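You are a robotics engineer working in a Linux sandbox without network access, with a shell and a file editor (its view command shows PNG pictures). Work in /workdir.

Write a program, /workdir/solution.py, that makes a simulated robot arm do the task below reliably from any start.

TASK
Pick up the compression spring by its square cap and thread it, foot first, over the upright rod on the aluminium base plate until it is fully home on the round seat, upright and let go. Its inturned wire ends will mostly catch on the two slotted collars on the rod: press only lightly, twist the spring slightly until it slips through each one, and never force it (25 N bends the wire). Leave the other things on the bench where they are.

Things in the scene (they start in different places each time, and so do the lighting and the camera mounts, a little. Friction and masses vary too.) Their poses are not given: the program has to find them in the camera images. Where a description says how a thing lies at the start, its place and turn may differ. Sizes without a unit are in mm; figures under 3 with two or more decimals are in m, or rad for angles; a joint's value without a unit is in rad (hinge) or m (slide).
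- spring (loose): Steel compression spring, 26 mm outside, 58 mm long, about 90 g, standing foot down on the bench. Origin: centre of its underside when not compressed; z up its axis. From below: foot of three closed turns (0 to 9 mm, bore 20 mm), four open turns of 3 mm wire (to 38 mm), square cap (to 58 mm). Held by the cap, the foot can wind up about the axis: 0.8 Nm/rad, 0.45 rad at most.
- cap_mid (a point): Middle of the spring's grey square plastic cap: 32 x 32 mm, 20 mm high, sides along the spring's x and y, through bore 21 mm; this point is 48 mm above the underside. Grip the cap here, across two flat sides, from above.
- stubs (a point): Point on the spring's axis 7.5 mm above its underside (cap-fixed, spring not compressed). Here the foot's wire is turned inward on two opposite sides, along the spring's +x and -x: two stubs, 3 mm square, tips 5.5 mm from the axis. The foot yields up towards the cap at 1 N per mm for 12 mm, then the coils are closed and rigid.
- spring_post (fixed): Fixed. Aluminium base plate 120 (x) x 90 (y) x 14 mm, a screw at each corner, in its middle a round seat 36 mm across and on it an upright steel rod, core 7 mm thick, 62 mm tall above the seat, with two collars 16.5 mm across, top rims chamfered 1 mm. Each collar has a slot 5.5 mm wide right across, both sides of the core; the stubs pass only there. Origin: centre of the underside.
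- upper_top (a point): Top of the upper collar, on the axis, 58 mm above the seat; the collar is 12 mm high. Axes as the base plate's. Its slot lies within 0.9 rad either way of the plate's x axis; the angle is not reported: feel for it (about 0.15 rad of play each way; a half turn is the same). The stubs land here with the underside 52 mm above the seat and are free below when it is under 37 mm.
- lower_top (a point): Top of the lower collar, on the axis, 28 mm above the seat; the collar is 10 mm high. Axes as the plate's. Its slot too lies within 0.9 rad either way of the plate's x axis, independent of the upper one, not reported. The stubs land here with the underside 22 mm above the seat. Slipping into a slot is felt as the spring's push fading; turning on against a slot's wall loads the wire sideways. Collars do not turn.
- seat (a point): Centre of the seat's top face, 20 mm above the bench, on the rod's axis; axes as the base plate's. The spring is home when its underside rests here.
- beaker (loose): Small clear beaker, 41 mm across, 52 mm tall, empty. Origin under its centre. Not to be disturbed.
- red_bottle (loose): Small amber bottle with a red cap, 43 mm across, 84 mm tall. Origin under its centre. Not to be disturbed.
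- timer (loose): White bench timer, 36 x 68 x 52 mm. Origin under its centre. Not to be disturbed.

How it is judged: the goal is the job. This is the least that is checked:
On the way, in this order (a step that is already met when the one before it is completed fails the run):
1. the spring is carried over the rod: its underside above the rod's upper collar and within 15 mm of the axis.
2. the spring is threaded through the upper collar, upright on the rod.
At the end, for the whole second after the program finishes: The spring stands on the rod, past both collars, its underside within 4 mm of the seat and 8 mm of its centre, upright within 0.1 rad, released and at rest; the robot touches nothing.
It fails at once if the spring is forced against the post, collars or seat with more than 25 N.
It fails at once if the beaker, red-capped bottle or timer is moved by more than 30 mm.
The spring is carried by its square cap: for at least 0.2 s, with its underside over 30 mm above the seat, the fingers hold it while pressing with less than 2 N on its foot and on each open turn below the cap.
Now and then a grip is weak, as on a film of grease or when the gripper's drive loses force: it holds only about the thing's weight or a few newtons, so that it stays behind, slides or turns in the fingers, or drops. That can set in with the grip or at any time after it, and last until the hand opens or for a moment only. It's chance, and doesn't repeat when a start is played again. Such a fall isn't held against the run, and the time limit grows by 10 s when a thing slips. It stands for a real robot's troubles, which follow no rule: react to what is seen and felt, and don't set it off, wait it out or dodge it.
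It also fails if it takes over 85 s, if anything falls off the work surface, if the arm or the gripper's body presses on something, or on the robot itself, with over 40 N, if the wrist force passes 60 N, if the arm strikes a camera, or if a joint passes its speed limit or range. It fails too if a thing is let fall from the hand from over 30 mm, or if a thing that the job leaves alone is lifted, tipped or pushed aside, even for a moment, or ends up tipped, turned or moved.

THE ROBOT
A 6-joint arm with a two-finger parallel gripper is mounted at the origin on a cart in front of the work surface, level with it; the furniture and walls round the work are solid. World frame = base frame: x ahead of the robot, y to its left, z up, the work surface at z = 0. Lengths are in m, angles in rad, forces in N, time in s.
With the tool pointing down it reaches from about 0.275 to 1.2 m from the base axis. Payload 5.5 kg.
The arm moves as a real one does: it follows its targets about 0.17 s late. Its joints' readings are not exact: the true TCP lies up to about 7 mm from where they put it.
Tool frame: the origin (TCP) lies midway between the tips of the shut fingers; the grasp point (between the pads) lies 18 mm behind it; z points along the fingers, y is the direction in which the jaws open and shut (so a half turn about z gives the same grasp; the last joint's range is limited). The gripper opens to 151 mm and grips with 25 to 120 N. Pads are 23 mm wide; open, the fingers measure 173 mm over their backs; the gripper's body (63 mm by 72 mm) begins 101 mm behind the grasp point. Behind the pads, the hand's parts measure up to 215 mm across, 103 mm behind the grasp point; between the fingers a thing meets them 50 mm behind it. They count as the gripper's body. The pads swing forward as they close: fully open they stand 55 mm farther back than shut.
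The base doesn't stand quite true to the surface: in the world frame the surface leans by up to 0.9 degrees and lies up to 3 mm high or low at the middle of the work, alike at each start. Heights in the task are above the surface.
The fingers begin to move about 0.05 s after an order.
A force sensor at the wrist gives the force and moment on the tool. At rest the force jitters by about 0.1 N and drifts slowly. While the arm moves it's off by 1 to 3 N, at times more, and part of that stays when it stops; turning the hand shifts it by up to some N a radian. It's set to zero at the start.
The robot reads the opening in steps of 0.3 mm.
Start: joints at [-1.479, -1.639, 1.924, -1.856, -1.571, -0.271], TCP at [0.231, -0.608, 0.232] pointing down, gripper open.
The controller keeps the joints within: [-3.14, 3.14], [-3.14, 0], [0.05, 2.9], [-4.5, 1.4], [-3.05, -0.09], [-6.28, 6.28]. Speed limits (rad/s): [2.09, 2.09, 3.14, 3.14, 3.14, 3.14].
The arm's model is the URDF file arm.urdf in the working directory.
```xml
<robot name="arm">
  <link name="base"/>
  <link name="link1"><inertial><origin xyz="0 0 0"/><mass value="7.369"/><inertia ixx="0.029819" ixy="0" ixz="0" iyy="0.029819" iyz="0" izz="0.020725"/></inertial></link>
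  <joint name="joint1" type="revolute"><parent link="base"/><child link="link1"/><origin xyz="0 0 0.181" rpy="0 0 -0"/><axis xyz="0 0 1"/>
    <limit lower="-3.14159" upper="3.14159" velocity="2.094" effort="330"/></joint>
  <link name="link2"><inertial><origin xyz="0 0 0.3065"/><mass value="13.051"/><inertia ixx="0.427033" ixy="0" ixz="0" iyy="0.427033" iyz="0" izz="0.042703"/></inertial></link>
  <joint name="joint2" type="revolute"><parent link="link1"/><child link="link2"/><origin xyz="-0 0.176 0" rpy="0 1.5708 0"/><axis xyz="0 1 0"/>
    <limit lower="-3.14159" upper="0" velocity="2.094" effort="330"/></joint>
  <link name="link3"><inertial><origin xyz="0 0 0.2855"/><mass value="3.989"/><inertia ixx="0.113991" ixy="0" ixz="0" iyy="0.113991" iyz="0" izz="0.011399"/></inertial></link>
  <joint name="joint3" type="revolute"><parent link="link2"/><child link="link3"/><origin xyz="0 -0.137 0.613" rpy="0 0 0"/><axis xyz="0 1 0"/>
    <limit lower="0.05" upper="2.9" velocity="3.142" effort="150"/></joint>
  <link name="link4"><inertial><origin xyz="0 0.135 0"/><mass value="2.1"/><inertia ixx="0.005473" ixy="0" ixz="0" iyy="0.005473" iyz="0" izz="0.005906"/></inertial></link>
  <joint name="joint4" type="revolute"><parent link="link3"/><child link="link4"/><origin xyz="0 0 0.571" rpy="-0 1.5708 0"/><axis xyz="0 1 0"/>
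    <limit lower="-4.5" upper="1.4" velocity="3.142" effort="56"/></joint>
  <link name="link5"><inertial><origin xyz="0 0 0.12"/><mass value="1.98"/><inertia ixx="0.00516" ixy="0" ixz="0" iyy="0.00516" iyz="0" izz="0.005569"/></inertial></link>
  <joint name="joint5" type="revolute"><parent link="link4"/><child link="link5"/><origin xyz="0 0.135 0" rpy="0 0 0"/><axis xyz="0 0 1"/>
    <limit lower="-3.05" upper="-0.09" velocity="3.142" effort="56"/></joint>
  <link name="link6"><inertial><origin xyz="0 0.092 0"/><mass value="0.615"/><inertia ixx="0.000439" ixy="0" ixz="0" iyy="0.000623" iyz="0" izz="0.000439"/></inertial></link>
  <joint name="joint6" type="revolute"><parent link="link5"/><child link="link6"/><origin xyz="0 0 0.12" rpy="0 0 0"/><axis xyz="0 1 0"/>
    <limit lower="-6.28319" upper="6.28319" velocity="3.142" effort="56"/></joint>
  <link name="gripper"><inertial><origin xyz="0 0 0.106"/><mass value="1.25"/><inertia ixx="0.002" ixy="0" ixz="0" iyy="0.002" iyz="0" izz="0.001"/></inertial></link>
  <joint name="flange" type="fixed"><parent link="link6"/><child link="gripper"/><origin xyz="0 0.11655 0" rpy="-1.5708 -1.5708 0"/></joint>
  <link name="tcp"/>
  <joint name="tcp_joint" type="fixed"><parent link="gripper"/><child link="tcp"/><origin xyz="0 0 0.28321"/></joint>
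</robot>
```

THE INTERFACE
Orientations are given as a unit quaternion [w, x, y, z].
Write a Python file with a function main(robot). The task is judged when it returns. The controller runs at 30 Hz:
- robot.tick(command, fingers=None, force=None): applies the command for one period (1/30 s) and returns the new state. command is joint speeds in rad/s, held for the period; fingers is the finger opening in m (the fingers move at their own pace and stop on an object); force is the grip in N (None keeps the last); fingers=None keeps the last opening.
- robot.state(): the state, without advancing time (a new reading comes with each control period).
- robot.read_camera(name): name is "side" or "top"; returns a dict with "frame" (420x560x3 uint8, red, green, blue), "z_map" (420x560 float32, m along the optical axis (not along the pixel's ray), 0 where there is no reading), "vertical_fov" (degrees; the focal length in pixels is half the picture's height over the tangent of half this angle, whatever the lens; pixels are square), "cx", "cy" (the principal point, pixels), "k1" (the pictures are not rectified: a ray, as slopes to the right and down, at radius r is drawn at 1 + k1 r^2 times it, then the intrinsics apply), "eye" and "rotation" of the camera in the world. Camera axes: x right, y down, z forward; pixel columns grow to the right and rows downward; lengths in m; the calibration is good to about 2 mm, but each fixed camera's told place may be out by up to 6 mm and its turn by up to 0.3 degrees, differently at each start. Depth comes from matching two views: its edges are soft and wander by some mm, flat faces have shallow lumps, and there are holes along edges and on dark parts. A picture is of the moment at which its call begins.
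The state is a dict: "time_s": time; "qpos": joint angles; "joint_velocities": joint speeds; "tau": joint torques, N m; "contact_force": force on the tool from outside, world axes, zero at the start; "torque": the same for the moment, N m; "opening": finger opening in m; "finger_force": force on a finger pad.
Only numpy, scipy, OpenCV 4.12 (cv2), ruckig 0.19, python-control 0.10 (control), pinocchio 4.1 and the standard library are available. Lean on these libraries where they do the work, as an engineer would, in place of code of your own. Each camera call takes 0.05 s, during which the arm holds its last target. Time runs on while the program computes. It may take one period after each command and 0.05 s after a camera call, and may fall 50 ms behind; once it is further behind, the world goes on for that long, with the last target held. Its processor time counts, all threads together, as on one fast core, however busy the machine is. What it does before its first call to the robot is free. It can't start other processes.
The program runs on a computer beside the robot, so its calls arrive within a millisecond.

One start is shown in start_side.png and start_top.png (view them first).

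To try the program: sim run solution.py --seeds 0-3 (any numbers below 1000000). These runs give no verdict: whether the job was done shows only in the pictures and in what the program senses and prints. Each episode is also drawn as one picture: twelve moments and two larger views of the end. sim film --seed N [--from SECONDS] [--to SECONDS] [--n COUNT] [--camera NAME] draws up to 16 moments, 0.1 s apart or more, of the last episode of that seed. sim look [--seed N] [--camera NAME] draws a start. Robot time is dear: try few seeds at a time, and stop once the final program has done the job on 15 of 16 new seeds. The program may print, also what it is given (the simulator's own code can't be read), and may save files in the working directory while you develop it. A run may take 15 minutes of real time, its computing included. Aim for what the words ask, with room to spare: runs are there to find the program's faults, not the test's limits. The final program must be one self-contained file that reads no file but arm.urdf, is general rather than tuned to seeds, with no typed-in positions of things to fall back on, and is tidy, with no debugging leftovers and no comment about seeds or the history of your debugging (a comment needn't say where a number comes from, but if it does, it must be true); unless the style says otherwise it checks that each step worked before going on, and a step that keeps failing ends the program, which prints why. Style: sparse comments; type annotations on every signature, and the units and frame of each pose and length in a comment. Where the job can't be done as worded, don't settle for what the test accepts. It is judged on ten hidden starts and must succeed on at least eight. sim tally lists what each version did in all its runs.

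View /workdir/start_side.png

View /workdir/start_top.png

```bash
cd /workdir; ls -la; sim --help; nproc; python3 -c "import matplotlib; print(matplotlib.__version__)"
```

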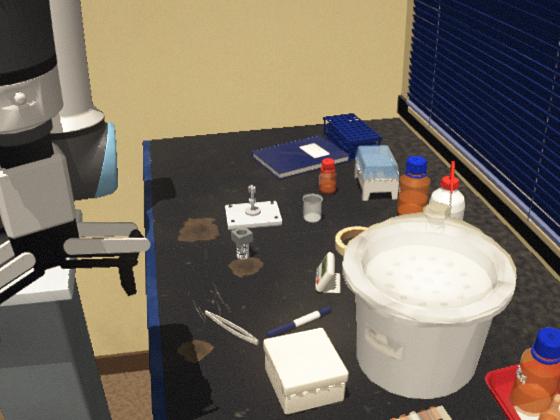

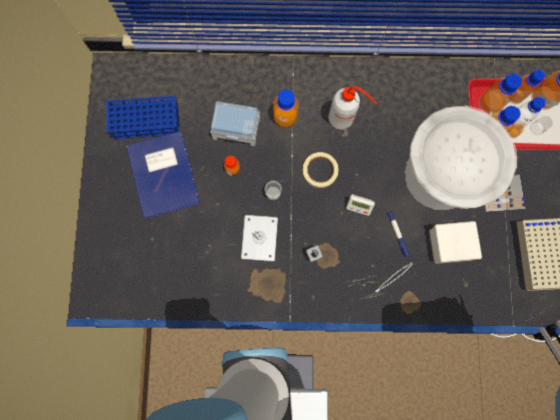

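```text
total 772
drwxr-xr-x  3 agent agent   4096 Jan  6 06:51 .
drwxr-xr-x 23 root  root    4096 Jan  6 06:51 ..
-rw-r--r--  1 agent agent   2863 Jan  1  1970 arm.urdf
drwxr-xr-x  2 agent agent   4096 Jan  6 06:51 pics
-rw-r--r--  1 agent agent 408783 Jan  1  1970 start_side.png
-rw-r--r--  1 agent agent 363740 Jan  1  1970 start_top.png
usage: sim [-h] {run,look,film,tally} ...

positional arguments:
  {run,look,film,tally}

options:
  -h, --help            show this help message and exit
4
3.11.2
```

```bash
cd /workdir; sim run --help; sim look --help; sim film --help; sim tally --help; mkdir -p dev; cat > dev/grab.py <<'E'
import numpy as np, pickle, time
def main(robot):
    d={'s':robot.state()}
    for n in ('top','side'):
        d[n]=[robot.read_camera(n) for _ in range(4)]
    print({k:v for k,v in d['top'][0].items() if k not in('frame','z_map')})
    print({k:v for k,v in d['side'][0].items() if k not in('frame','z_map')})
    print(d['s'])
    pickle.dump(d,open('/workdir/dev/g_%d.pkl'%(time.time()*1000),'wb'))
E
sim run dev/grab.py --seeds 0-5; ls dev pics
```

```text
usage: sim run [-h] [--seeds SEEDS] [--film] program

positional arguments:
  program

options:
  -h, --help     show this help message and exit
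  --seeds SEEDS
  --film
usage: sim look [-h] [--seed SEED] [--camera CAMERA]

options:
  -h, --help       show this help message and exit
  --seed SEED
  --camera CAMERA
usage: sim film [-h] [--seed SEED] [--from START] [--to STOP] [--n N]
                [--camera CAMERA]

options:
  -h, --help       show this help message and exit
  --seed SEED
  --from START
  --to STOP
  --n N
  --camera CAMERA
usage: sim tally [-h] [program]

positional arguments:
  program

options:
  -h, --help  show this help message and exit
seed 0: ran (1.7 s)
  peaks (forces smoothed over 0.04 s; joint_speed as a share of its limit): {'wrist_N': 0.05, 'joint_speed': 0.0}
  printed:
    {'vertical_fov': 45.548968324794885, 'cx': 279.1422763921601, 'cy': 212.1917709449641, 'k1': 0.004651318347110987, 'eye': array([ 0.35143914, -0.00781887,  1.36647912]), 'rotation': array([-0.07030563,  0.70451338, -0.70303454,  0.06678656])}
    {'vertical_fov': 37.66281333027172, 'cx': 283.4223752209817, 'cy': 198.02534886552158, 'k1': -0.23842489601770517, 'eye': array([ 0.37851245, -1.16450717,  0.68815409]), 'rotation': array([-0.51513052,  0.85147311, -0.09012748,  0.03887313])}
    {'time_s': 0.0, 'qpos': array([-1.47900114, -1.63870038,  1.92420206, -1.85629966, -1.57079815,
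           -0.27100279]), 'joint_velocities': array([ 0.00081963, -0.00025706, -0.00165827, -0.00054785, -0.0007651 ,
           -0.00017605]), 'tau': array([-6.86256410e-02, -4.01254025e+01, -4.71854291e+01, -4.55855855e+00,
            2.28871600e-02,  1.49917163e-02]), 'contact_force': array([0., 0., 0.]), 'torque': array([-4.26050118e-05, -5.99466128e-04,  3.62623295e-04]), 'finger_force': 0.0, 'opening': 0.15092}
seed 1: ran (1.7 s)
  peaks (forces smoothed over 0.04 s; joint_speed as a share of its limit): {'wrist_N': 0.05, 'joint_speed': 0.0}
  printed:
    {'vertical_fov': 45.548968324794885, 'cx': 279.1422763921601, 'cy': 212.1917709449641, 'k1': 0.004651318347110987, 'eye': array([ 0.35119447, -0.01847701,  1.36191984]), 'rotation': array([ 0.0606366 , -0.69771504,  0.71134669, -0.05918455])}
    {'vertical_fov': 37.66281333027172, 'cx': 283.4223752209817, 'cy': 198.02534886552158, 'k1': -0.23842489601770517, 'eye': array([ 0.39620187, -1.15968191,  0.71131038]), 'rotation': array([-0.50077603,  0.860979  , -0.08064443,  0.0378814 ])}
    {'time_s': 0.0, 'qpos': array([-1.47899978, -1.63869913,  1.92420017, -1.85630101, -1.57079776,
           -0.2709992 ]), 'joint_velocities': array([-1.27275461e-04,  4.10440066e-04, -1.45631509e-03, -3.49485407e-05,
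            1.86985107e-03,  1.01873567e-03]), 'tau': array([-6.05139185e-02, -4.01744541e+01, -4.71669154e+01, -4.55300341e+00,
            6.42226928e-02,  3.48632180e-02]), 'contact_force': array([0., 0., 0.]), 'torque': array([0.00694815, 0.00463184, 0.00261814]), 'finger_force': 0.0, 'opening': 0.15092}
seed 2: ran (1.7 s)
  peaks (forces smoothed over 0.04 s; joint_speed as a share of its limit): {'wrist_N': 0.05, 'joint_speed': 0.0}
  printed:
    {'vertical_fov': 45.548968324794885, 'cx': 279.1422763921601, 'cy': 212.1917709449641, 'k1': 0.004651318347110987, 'eye': array([ 0.33759982, -0.02620878,  1.3907972 ]), 'rotation': array([ 0.07122851, -0.69313044,  0.71457677, -0.06226342])}
    {'vertical_fov': 37.66281333027172, 'cx': 283.4223752209817, 'cy': 198.02534886552158, 'k1': -0.23842489601770517, 'eye': array([ 0.4012581 , -1.16469909,  0.70633791]), 'rotation': array([-0.51734696,  0.85077143, -0.08389381,  0.03875466])}
    {'time_s': 0.0, 'qpos': array([-1.47899795, -1.63869908,  1.92420104, -1.85629978, -1.57079924,
           -0.27099811]), 'joint_velocities': array([-0.00029803, -0.00044449,  0.00058375,  0.00051609,  0.00120636,
           -0.00118291]), 'tau': array([-6.84912619e-02, -4.02074271e+01, -4.71868909e+01, -4.55930426e+00,
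            2.62813617e-02, -2.69160171e-02]), 'contact_force': array([0., 0., 0.]), 'torque': array([-0.00010666,  0.00100941,  0.00076119]), 'finger_force': 0.0, 'opening': 0.15092}
seed 3: ran (1.7 s)
  peaks (forces smoothed over 0.04 s; joint_speed as a share of its limit): {'wrist_N': 0.05, 'joint_speed': 0.0}
  printed:
    {'vertical_fov': 45.548968324794885, 'cx': 279.1422763921601, 'cy': 212.1917709449641, 'k1': 0.004651318347110987, 'eye': array([ 0.35282647, -0.02659816,  1.38564076]), 'rotation': array([ 0.06627842, -0.699596  ,  0.7090515 , -0.05846853])}
    {'vertical_fov': 37.66281333027172, 'cx': 283.4223752209817, 'cy': 198.02534886552158, 'k1': -0.23842489601770517, 'eye': array([ 0.37819565, -1.16713243,  0.70312341]), 'rotation': array([-0.508134  ,  0.85656154, -0.07176246,  0.05433529])}
    {'time_s': 0.0, 'qpos': array([-1.47899927, -1.63869933,  1.92419969, -1.85629994, -1.57079594,
           -0.27099991]), 'joint_velocities': array([-0.00052354,  0.00085322, -0.00013716,  0.00078867,  0.00010614,
           -0.00086134]), 'tau': array([-9.97992100e-02, -4.02628250e+01, -4.71953181e+01, -4.51733791e+00,
            4.39330615e-02, -5.33518636e-03]), 'contact_force': array([0., 0., 0.]), 'torque': array([-0.0054699 ,  0.00085674,  0.00416984]), 'finger_force': 0.0, 'opening': 0.15092}
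seed 4: ran (1.7 s)
  peaks (forces smoothed over 0.04 s; joint_speed as a share of its limit): {'wrist_N': 0.05, 'joint_speed': 0.0}
  printed:
    {'vertical_fov': 45.548968324794885, 'cx': 279.1422763921601, 'cy': 212.1917709449641, 'k1': 0.004651318347110987, 'eye': array([ 0.35336877, -0.02024579,  1.35849472]), 'rotation': array([ 0.07096978, -0.67649812,  0.72992434, -0.06726097])}
    {'vertical_fov': 37.66281333027172, 'cx': 283.4223752209817, 'cy': 198.02534886552158, 'k1': -0.23842489601770517, 'eye': array([ 0.38522173, -1.15841576,  0.71193232]), 'rotation': array([-0.50860601,  0.85613943, -0.07490466,  0.05229242])}
    {'time_s': 0.0, 'qpos': array([-1.47899946, -1.63869907,  1.92420066, -1.85629885, -1.57079748,
           -0.271     ]), 'joint_velocities': array([-1.47561417e-05,  4.93309688e-04, -6.76494419e-04, -5.89175118e-04,
           -2.55351573e-04,  1.49674521e-04]), 'tau': array([-7.50148094e-02, -4.02364504e+01, -4.71954857e+01, -4.54447028e+00,
           -7.17169018e-03, -2.04405346e-02]), 'contact_force': array([0., 0., 0.]), 'torque': array([ 0.00097032, -0.00181481,  0.00849245]), 'finger_force': 0.0, 'opening': 0.15092}
seed 5: ran (1.7 s)
  peaks (forces smoothed over 0.04 s; joint_speed as a share of its limit): {'wrist_N': 0.05, 'joint_speed': 0.0}
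  printed:
    {'vertical_fov': 45.548968324794885, 'cx': 279.1422763921601, 'cy': 212.1917709449641, 'k1': 0.004651318347110987, 'eye': array([ 0.32792684, -0.02027704,  1.38862136]), 'rotation': array([ 0.07334247, -0.68981959,  0.71697484, -0.06867965])}
    {'vertical_fov': 37.66281333027172, 'cx': 283.4223752209817, 'cy': 198.02534886552158, 'k1': -0.23842489601770517, 'eye': array([ 0.40709217, -1.16977414,  0.69706735]), 'rotation': array([-0.51632844,  0.85243597, -0.07572194,  0.03200092])}
    {'time_s': 0.0, 'qpos': array([-1.47899917, -1.63870051,  1.92420031, -1.85630201, -1.57079722,
           -0.27100171]), 'joint_velocities': array([ 0.00050698,  0.0016142 , -0.00095459, -0.00120011,  0.00079867,
           -0.00019758]), 'tau': array([-7.13147731e-02, -4.03050086e+01, -4.72329525e+01, -4.52722933e+00,
           -1.72113877e-02,  1.74441438e-02]), 'contact_force': array([0., 0., 0.]), 'torque': array([-0.00817305, -0.00287455, -0.00069728]), 'finger_force': 0.0, 'opening': 0.15092}
6 run
dev:
g_1799218311631.pkl
g_1799218312019.pkl
g_1799218312186.pkl
g_1799218312197.pkl
g_1799218321915.pkl
g_1799218321946.pkl
grab.py

pics:
```

```bash
cd /workdir; cat > dev/view.py <<'E'
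import numpy as np, pickle, glob, cv2
from scipy.spatial.transform import Rotation as Ro
import matplotlib; matplotlib.use('Agg'); import matplotlib.pyplot as plt
def cloud(c,z):
    f=210/np.tan(np.radians(c['vertical_fov'])/2)
    v,u=np.mgrid[:420,:560]
    d=np.stack([(u-c['cx'])/f,(v-c['cy'])/f],-1); r=d.copy()
    for _ in range(20): r=d/(1+c['k1']*(r**2).sum(-1,keepdims=True))
    R=Ro.from_quat(c['rotation'],scalar_first=True).as_matrix()
    return (np.dstack([r,np.ones_like(z)])*z[...,None])@R.T+c['eye']
if __name__=='__main__':
  fs=sorted(glob.glob('dev/g_*.pkl'))
  for n,(a,b,c_,d_) in (('top',(140,320,190,400)),('side',(150,330,170,380))):
    fig,ax=plt.subplots(3,4,figsize=(20,13))
    ax=ax.ravel()
    for i,f in enumerate(fs[:6]):
        d=pickle.load(open(f,'rb')); c=d[n][0]
        P=cloud(c,c['z_map']); h=np.where(c['z_map']>0,P[...,2],np.nan)
        ax[2*i].imshow(np.mean([k['frame'] for k in d[n]],0)[a:b,c_:d_]/255); ax[2*i+1].imshow(h[a:b,c_:d_],vmin=-.01,vmax=.09,cmap='turbo')
    plt.tight_layout(); plt.savefig(f'dev/{n}.png',dpi=90)
E
python3 dev/view.py
```

View /workdir/dev/top.png

View /workdir/dev/side.png

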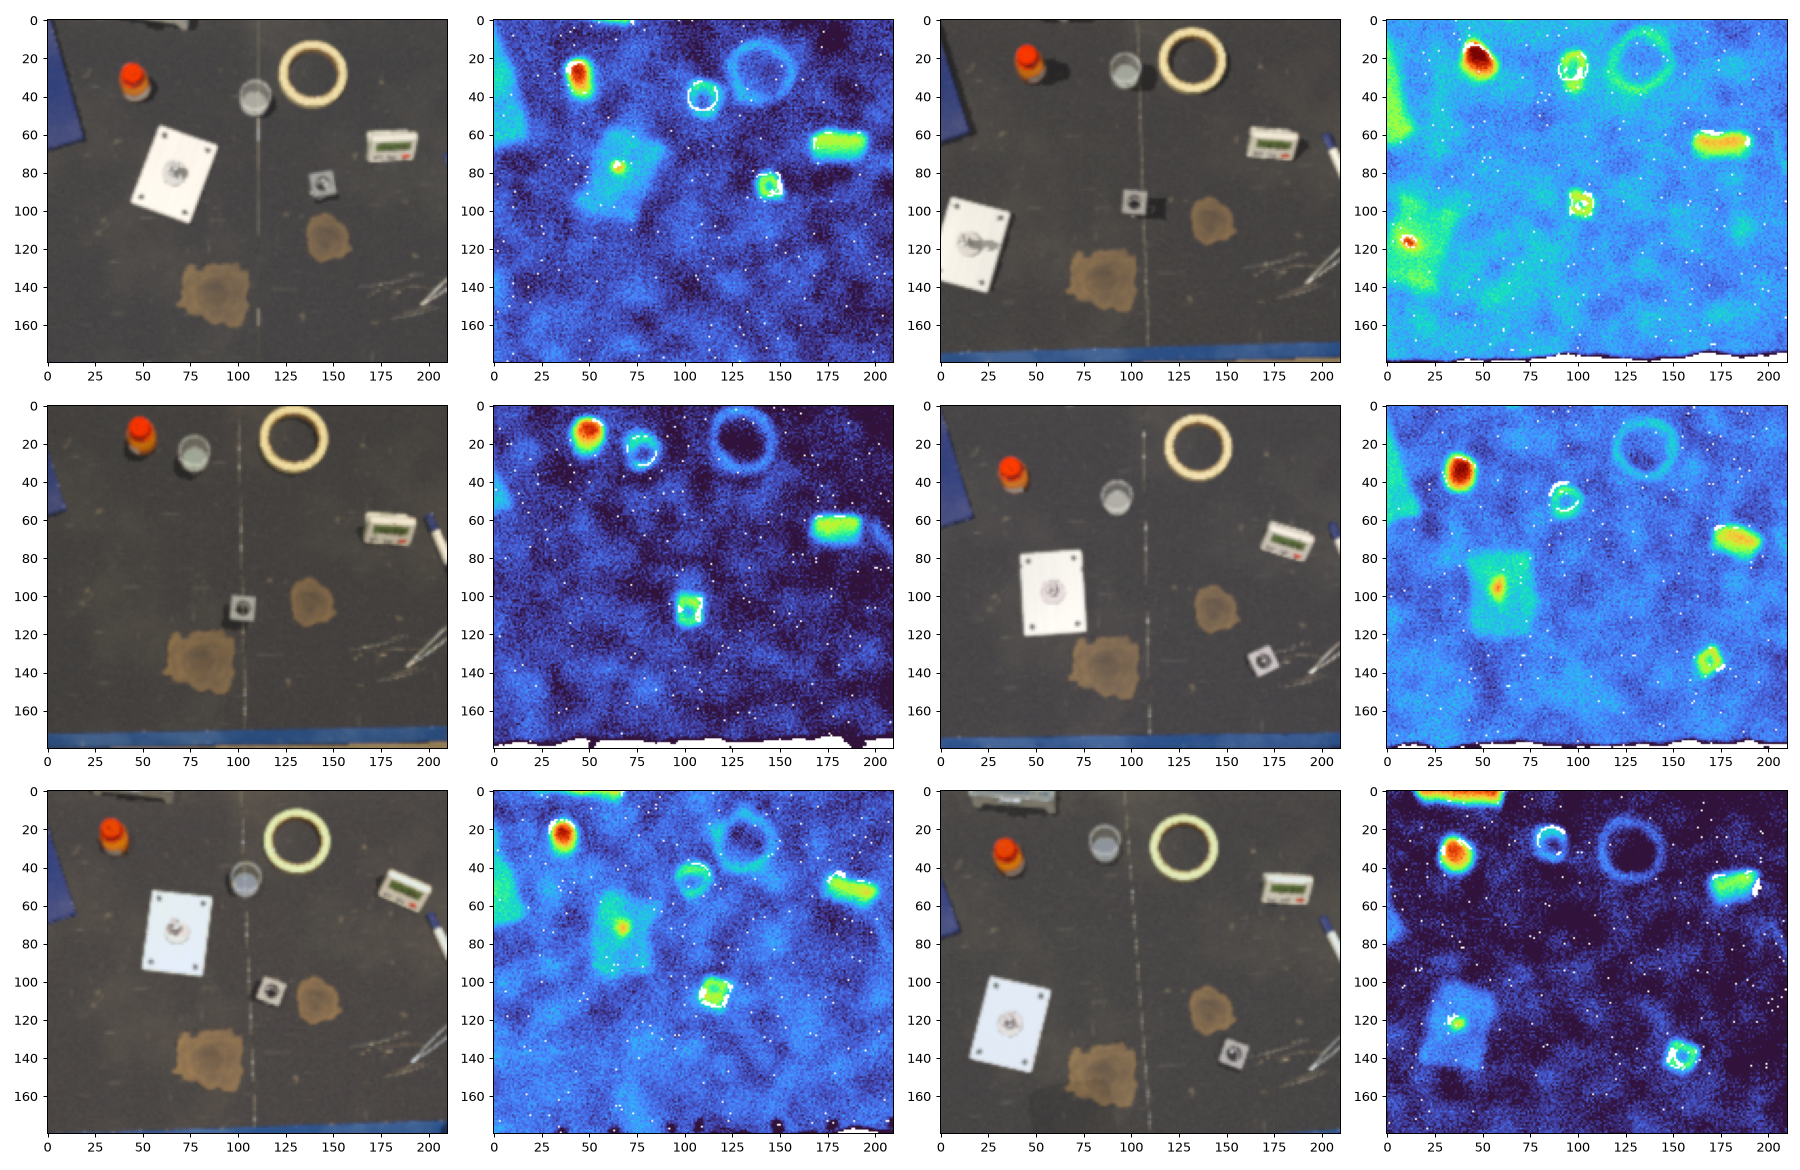

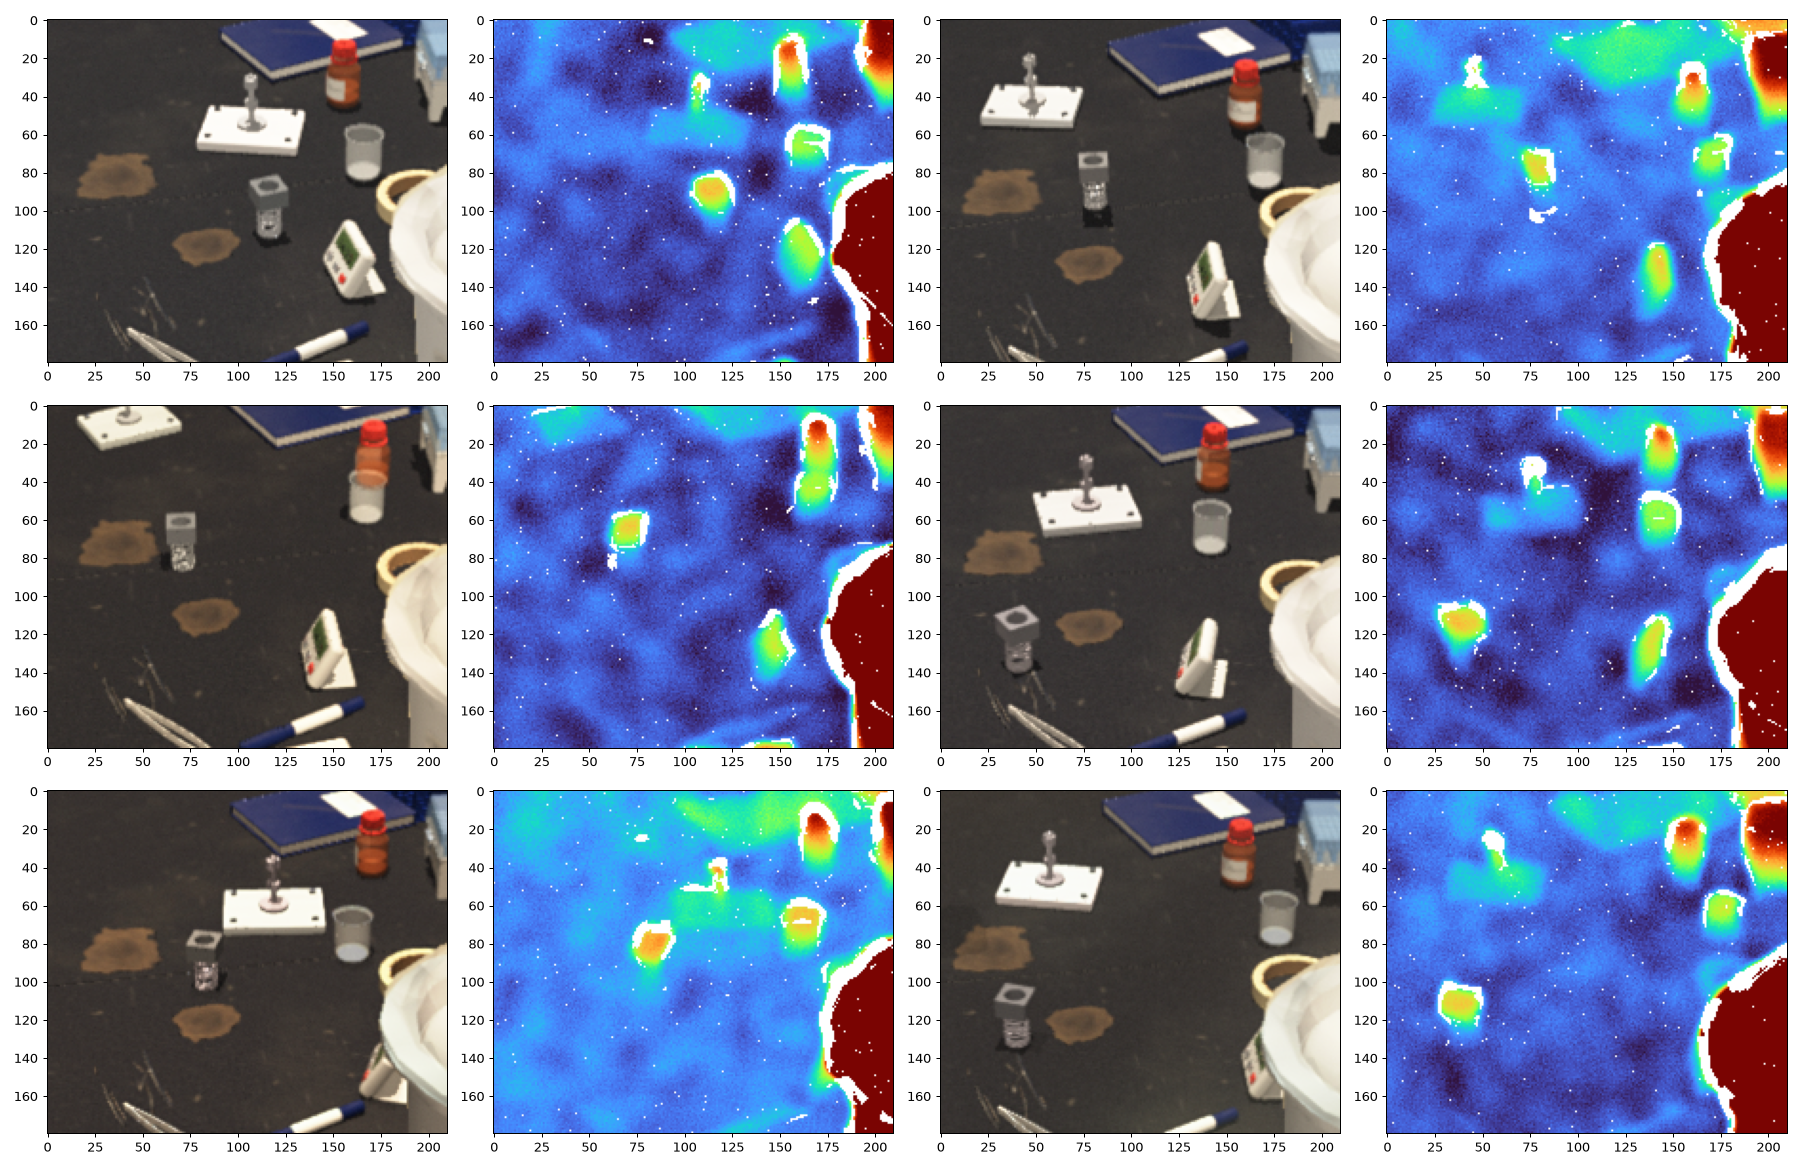

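```bash
cd /workdir; cat > dev/p1.py <<'E'
import numpy as np, pickle, glob, cv2, sys
sys.path.insert(0,'dev')
from view import *
fs=sorted(glob.glob('dev/g_*.pkl'))
fig,ax=plt.subplots(3,6,figsize=(20,10))
pos=[(335,226),(291,236),(292,246),(359,273),(307,245),(344,278)]
pl=[(257,220),(205,257),(180,240),(249,237),(258,213),(226,262)]
for i,f in enumerate(fs):
    d=pickle.load(open(f,'rb')); im=np.mean([k['frame'] for k in d['top']],0)
    u,v=pos[i]; ax[0,i].imshow(np.clip(im[v-14:v+14,u-14:u+14]/200,0,1),interpolation='nearest')
    ax[1,i].imshow(np.clip(d['top'][0]['frame'][v-14:v+14,u-14:u+14]/200,0,1),interpolation='nearest')
    u,v=pl[i]; ax[2,i].imshow(im[v-35:v+35,u-35:u+35]/255,interpolation='nearest')
    z=np.array([k['z_map'] for k in d['top']]); print(np.std(np.array([k['frame'] for k in d['top']],float),0).mean(), np.median(z.std(0)), [k['frame'].mean().round(1) for k in d['top']])
plt.tight_layout(); plt.savefig('dev/a.png',dpi=90)
fig,ax=plt.subplots(2,2,figsize=(20,14))
for i,a in enumerate(ax):
    d=pickle.load(open(fs[i],'rb')); c=d['top'][0]; P=cloud(c,c['z_map']); ok=c['z_map']>0
    a[0].imshow(c['frame']); s=a[1].scatter(-P[ok][:,1],P[ok][:,0],c=P[ok][:,2],s=2,vmin=-.02,vmax=.25,cmap='turbo'); a[1].set_xlim(-.7,.8);a[1].set_ylim(0,1.1); plt.colorbar(s)
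plt.tight_layout(); plt.savefig('dev/b.png',dpi=80)
E
python3 dev/p1.py
```

View /workdir/dev/a.png

View /workdir/dev/b.png

```text
1.4344055485993141 0.003236744 [np.float64(104.0), np.float64(104.0), np.float64(104.0), np.float64(104.0)]
1.5180289769466528 0.0032607531 [np.float64(96.7), np.float64(96.7), np.float64(96.7), np.float64(96.7)]
1.4856192829785086 0.0032590288 [np.float64(100.3), np.float64(100.3), np.float64(100.3), np.float64(100.3)]
1.4374353536276503 0.003249474 [np.float64(102.9), np.float64(102.9), np.float64(102.9), np.float64(102.9)]
1.530851511622741 0.003266077 [np.float64(95.9), np.float64(95.9), np.float64(95.9), np.float64(95.9)]
1.54572363990682 0.003222196 [np.float64(94.7), np.float64(94.7), np.float64(94.7), np.float64(94.7)]
```

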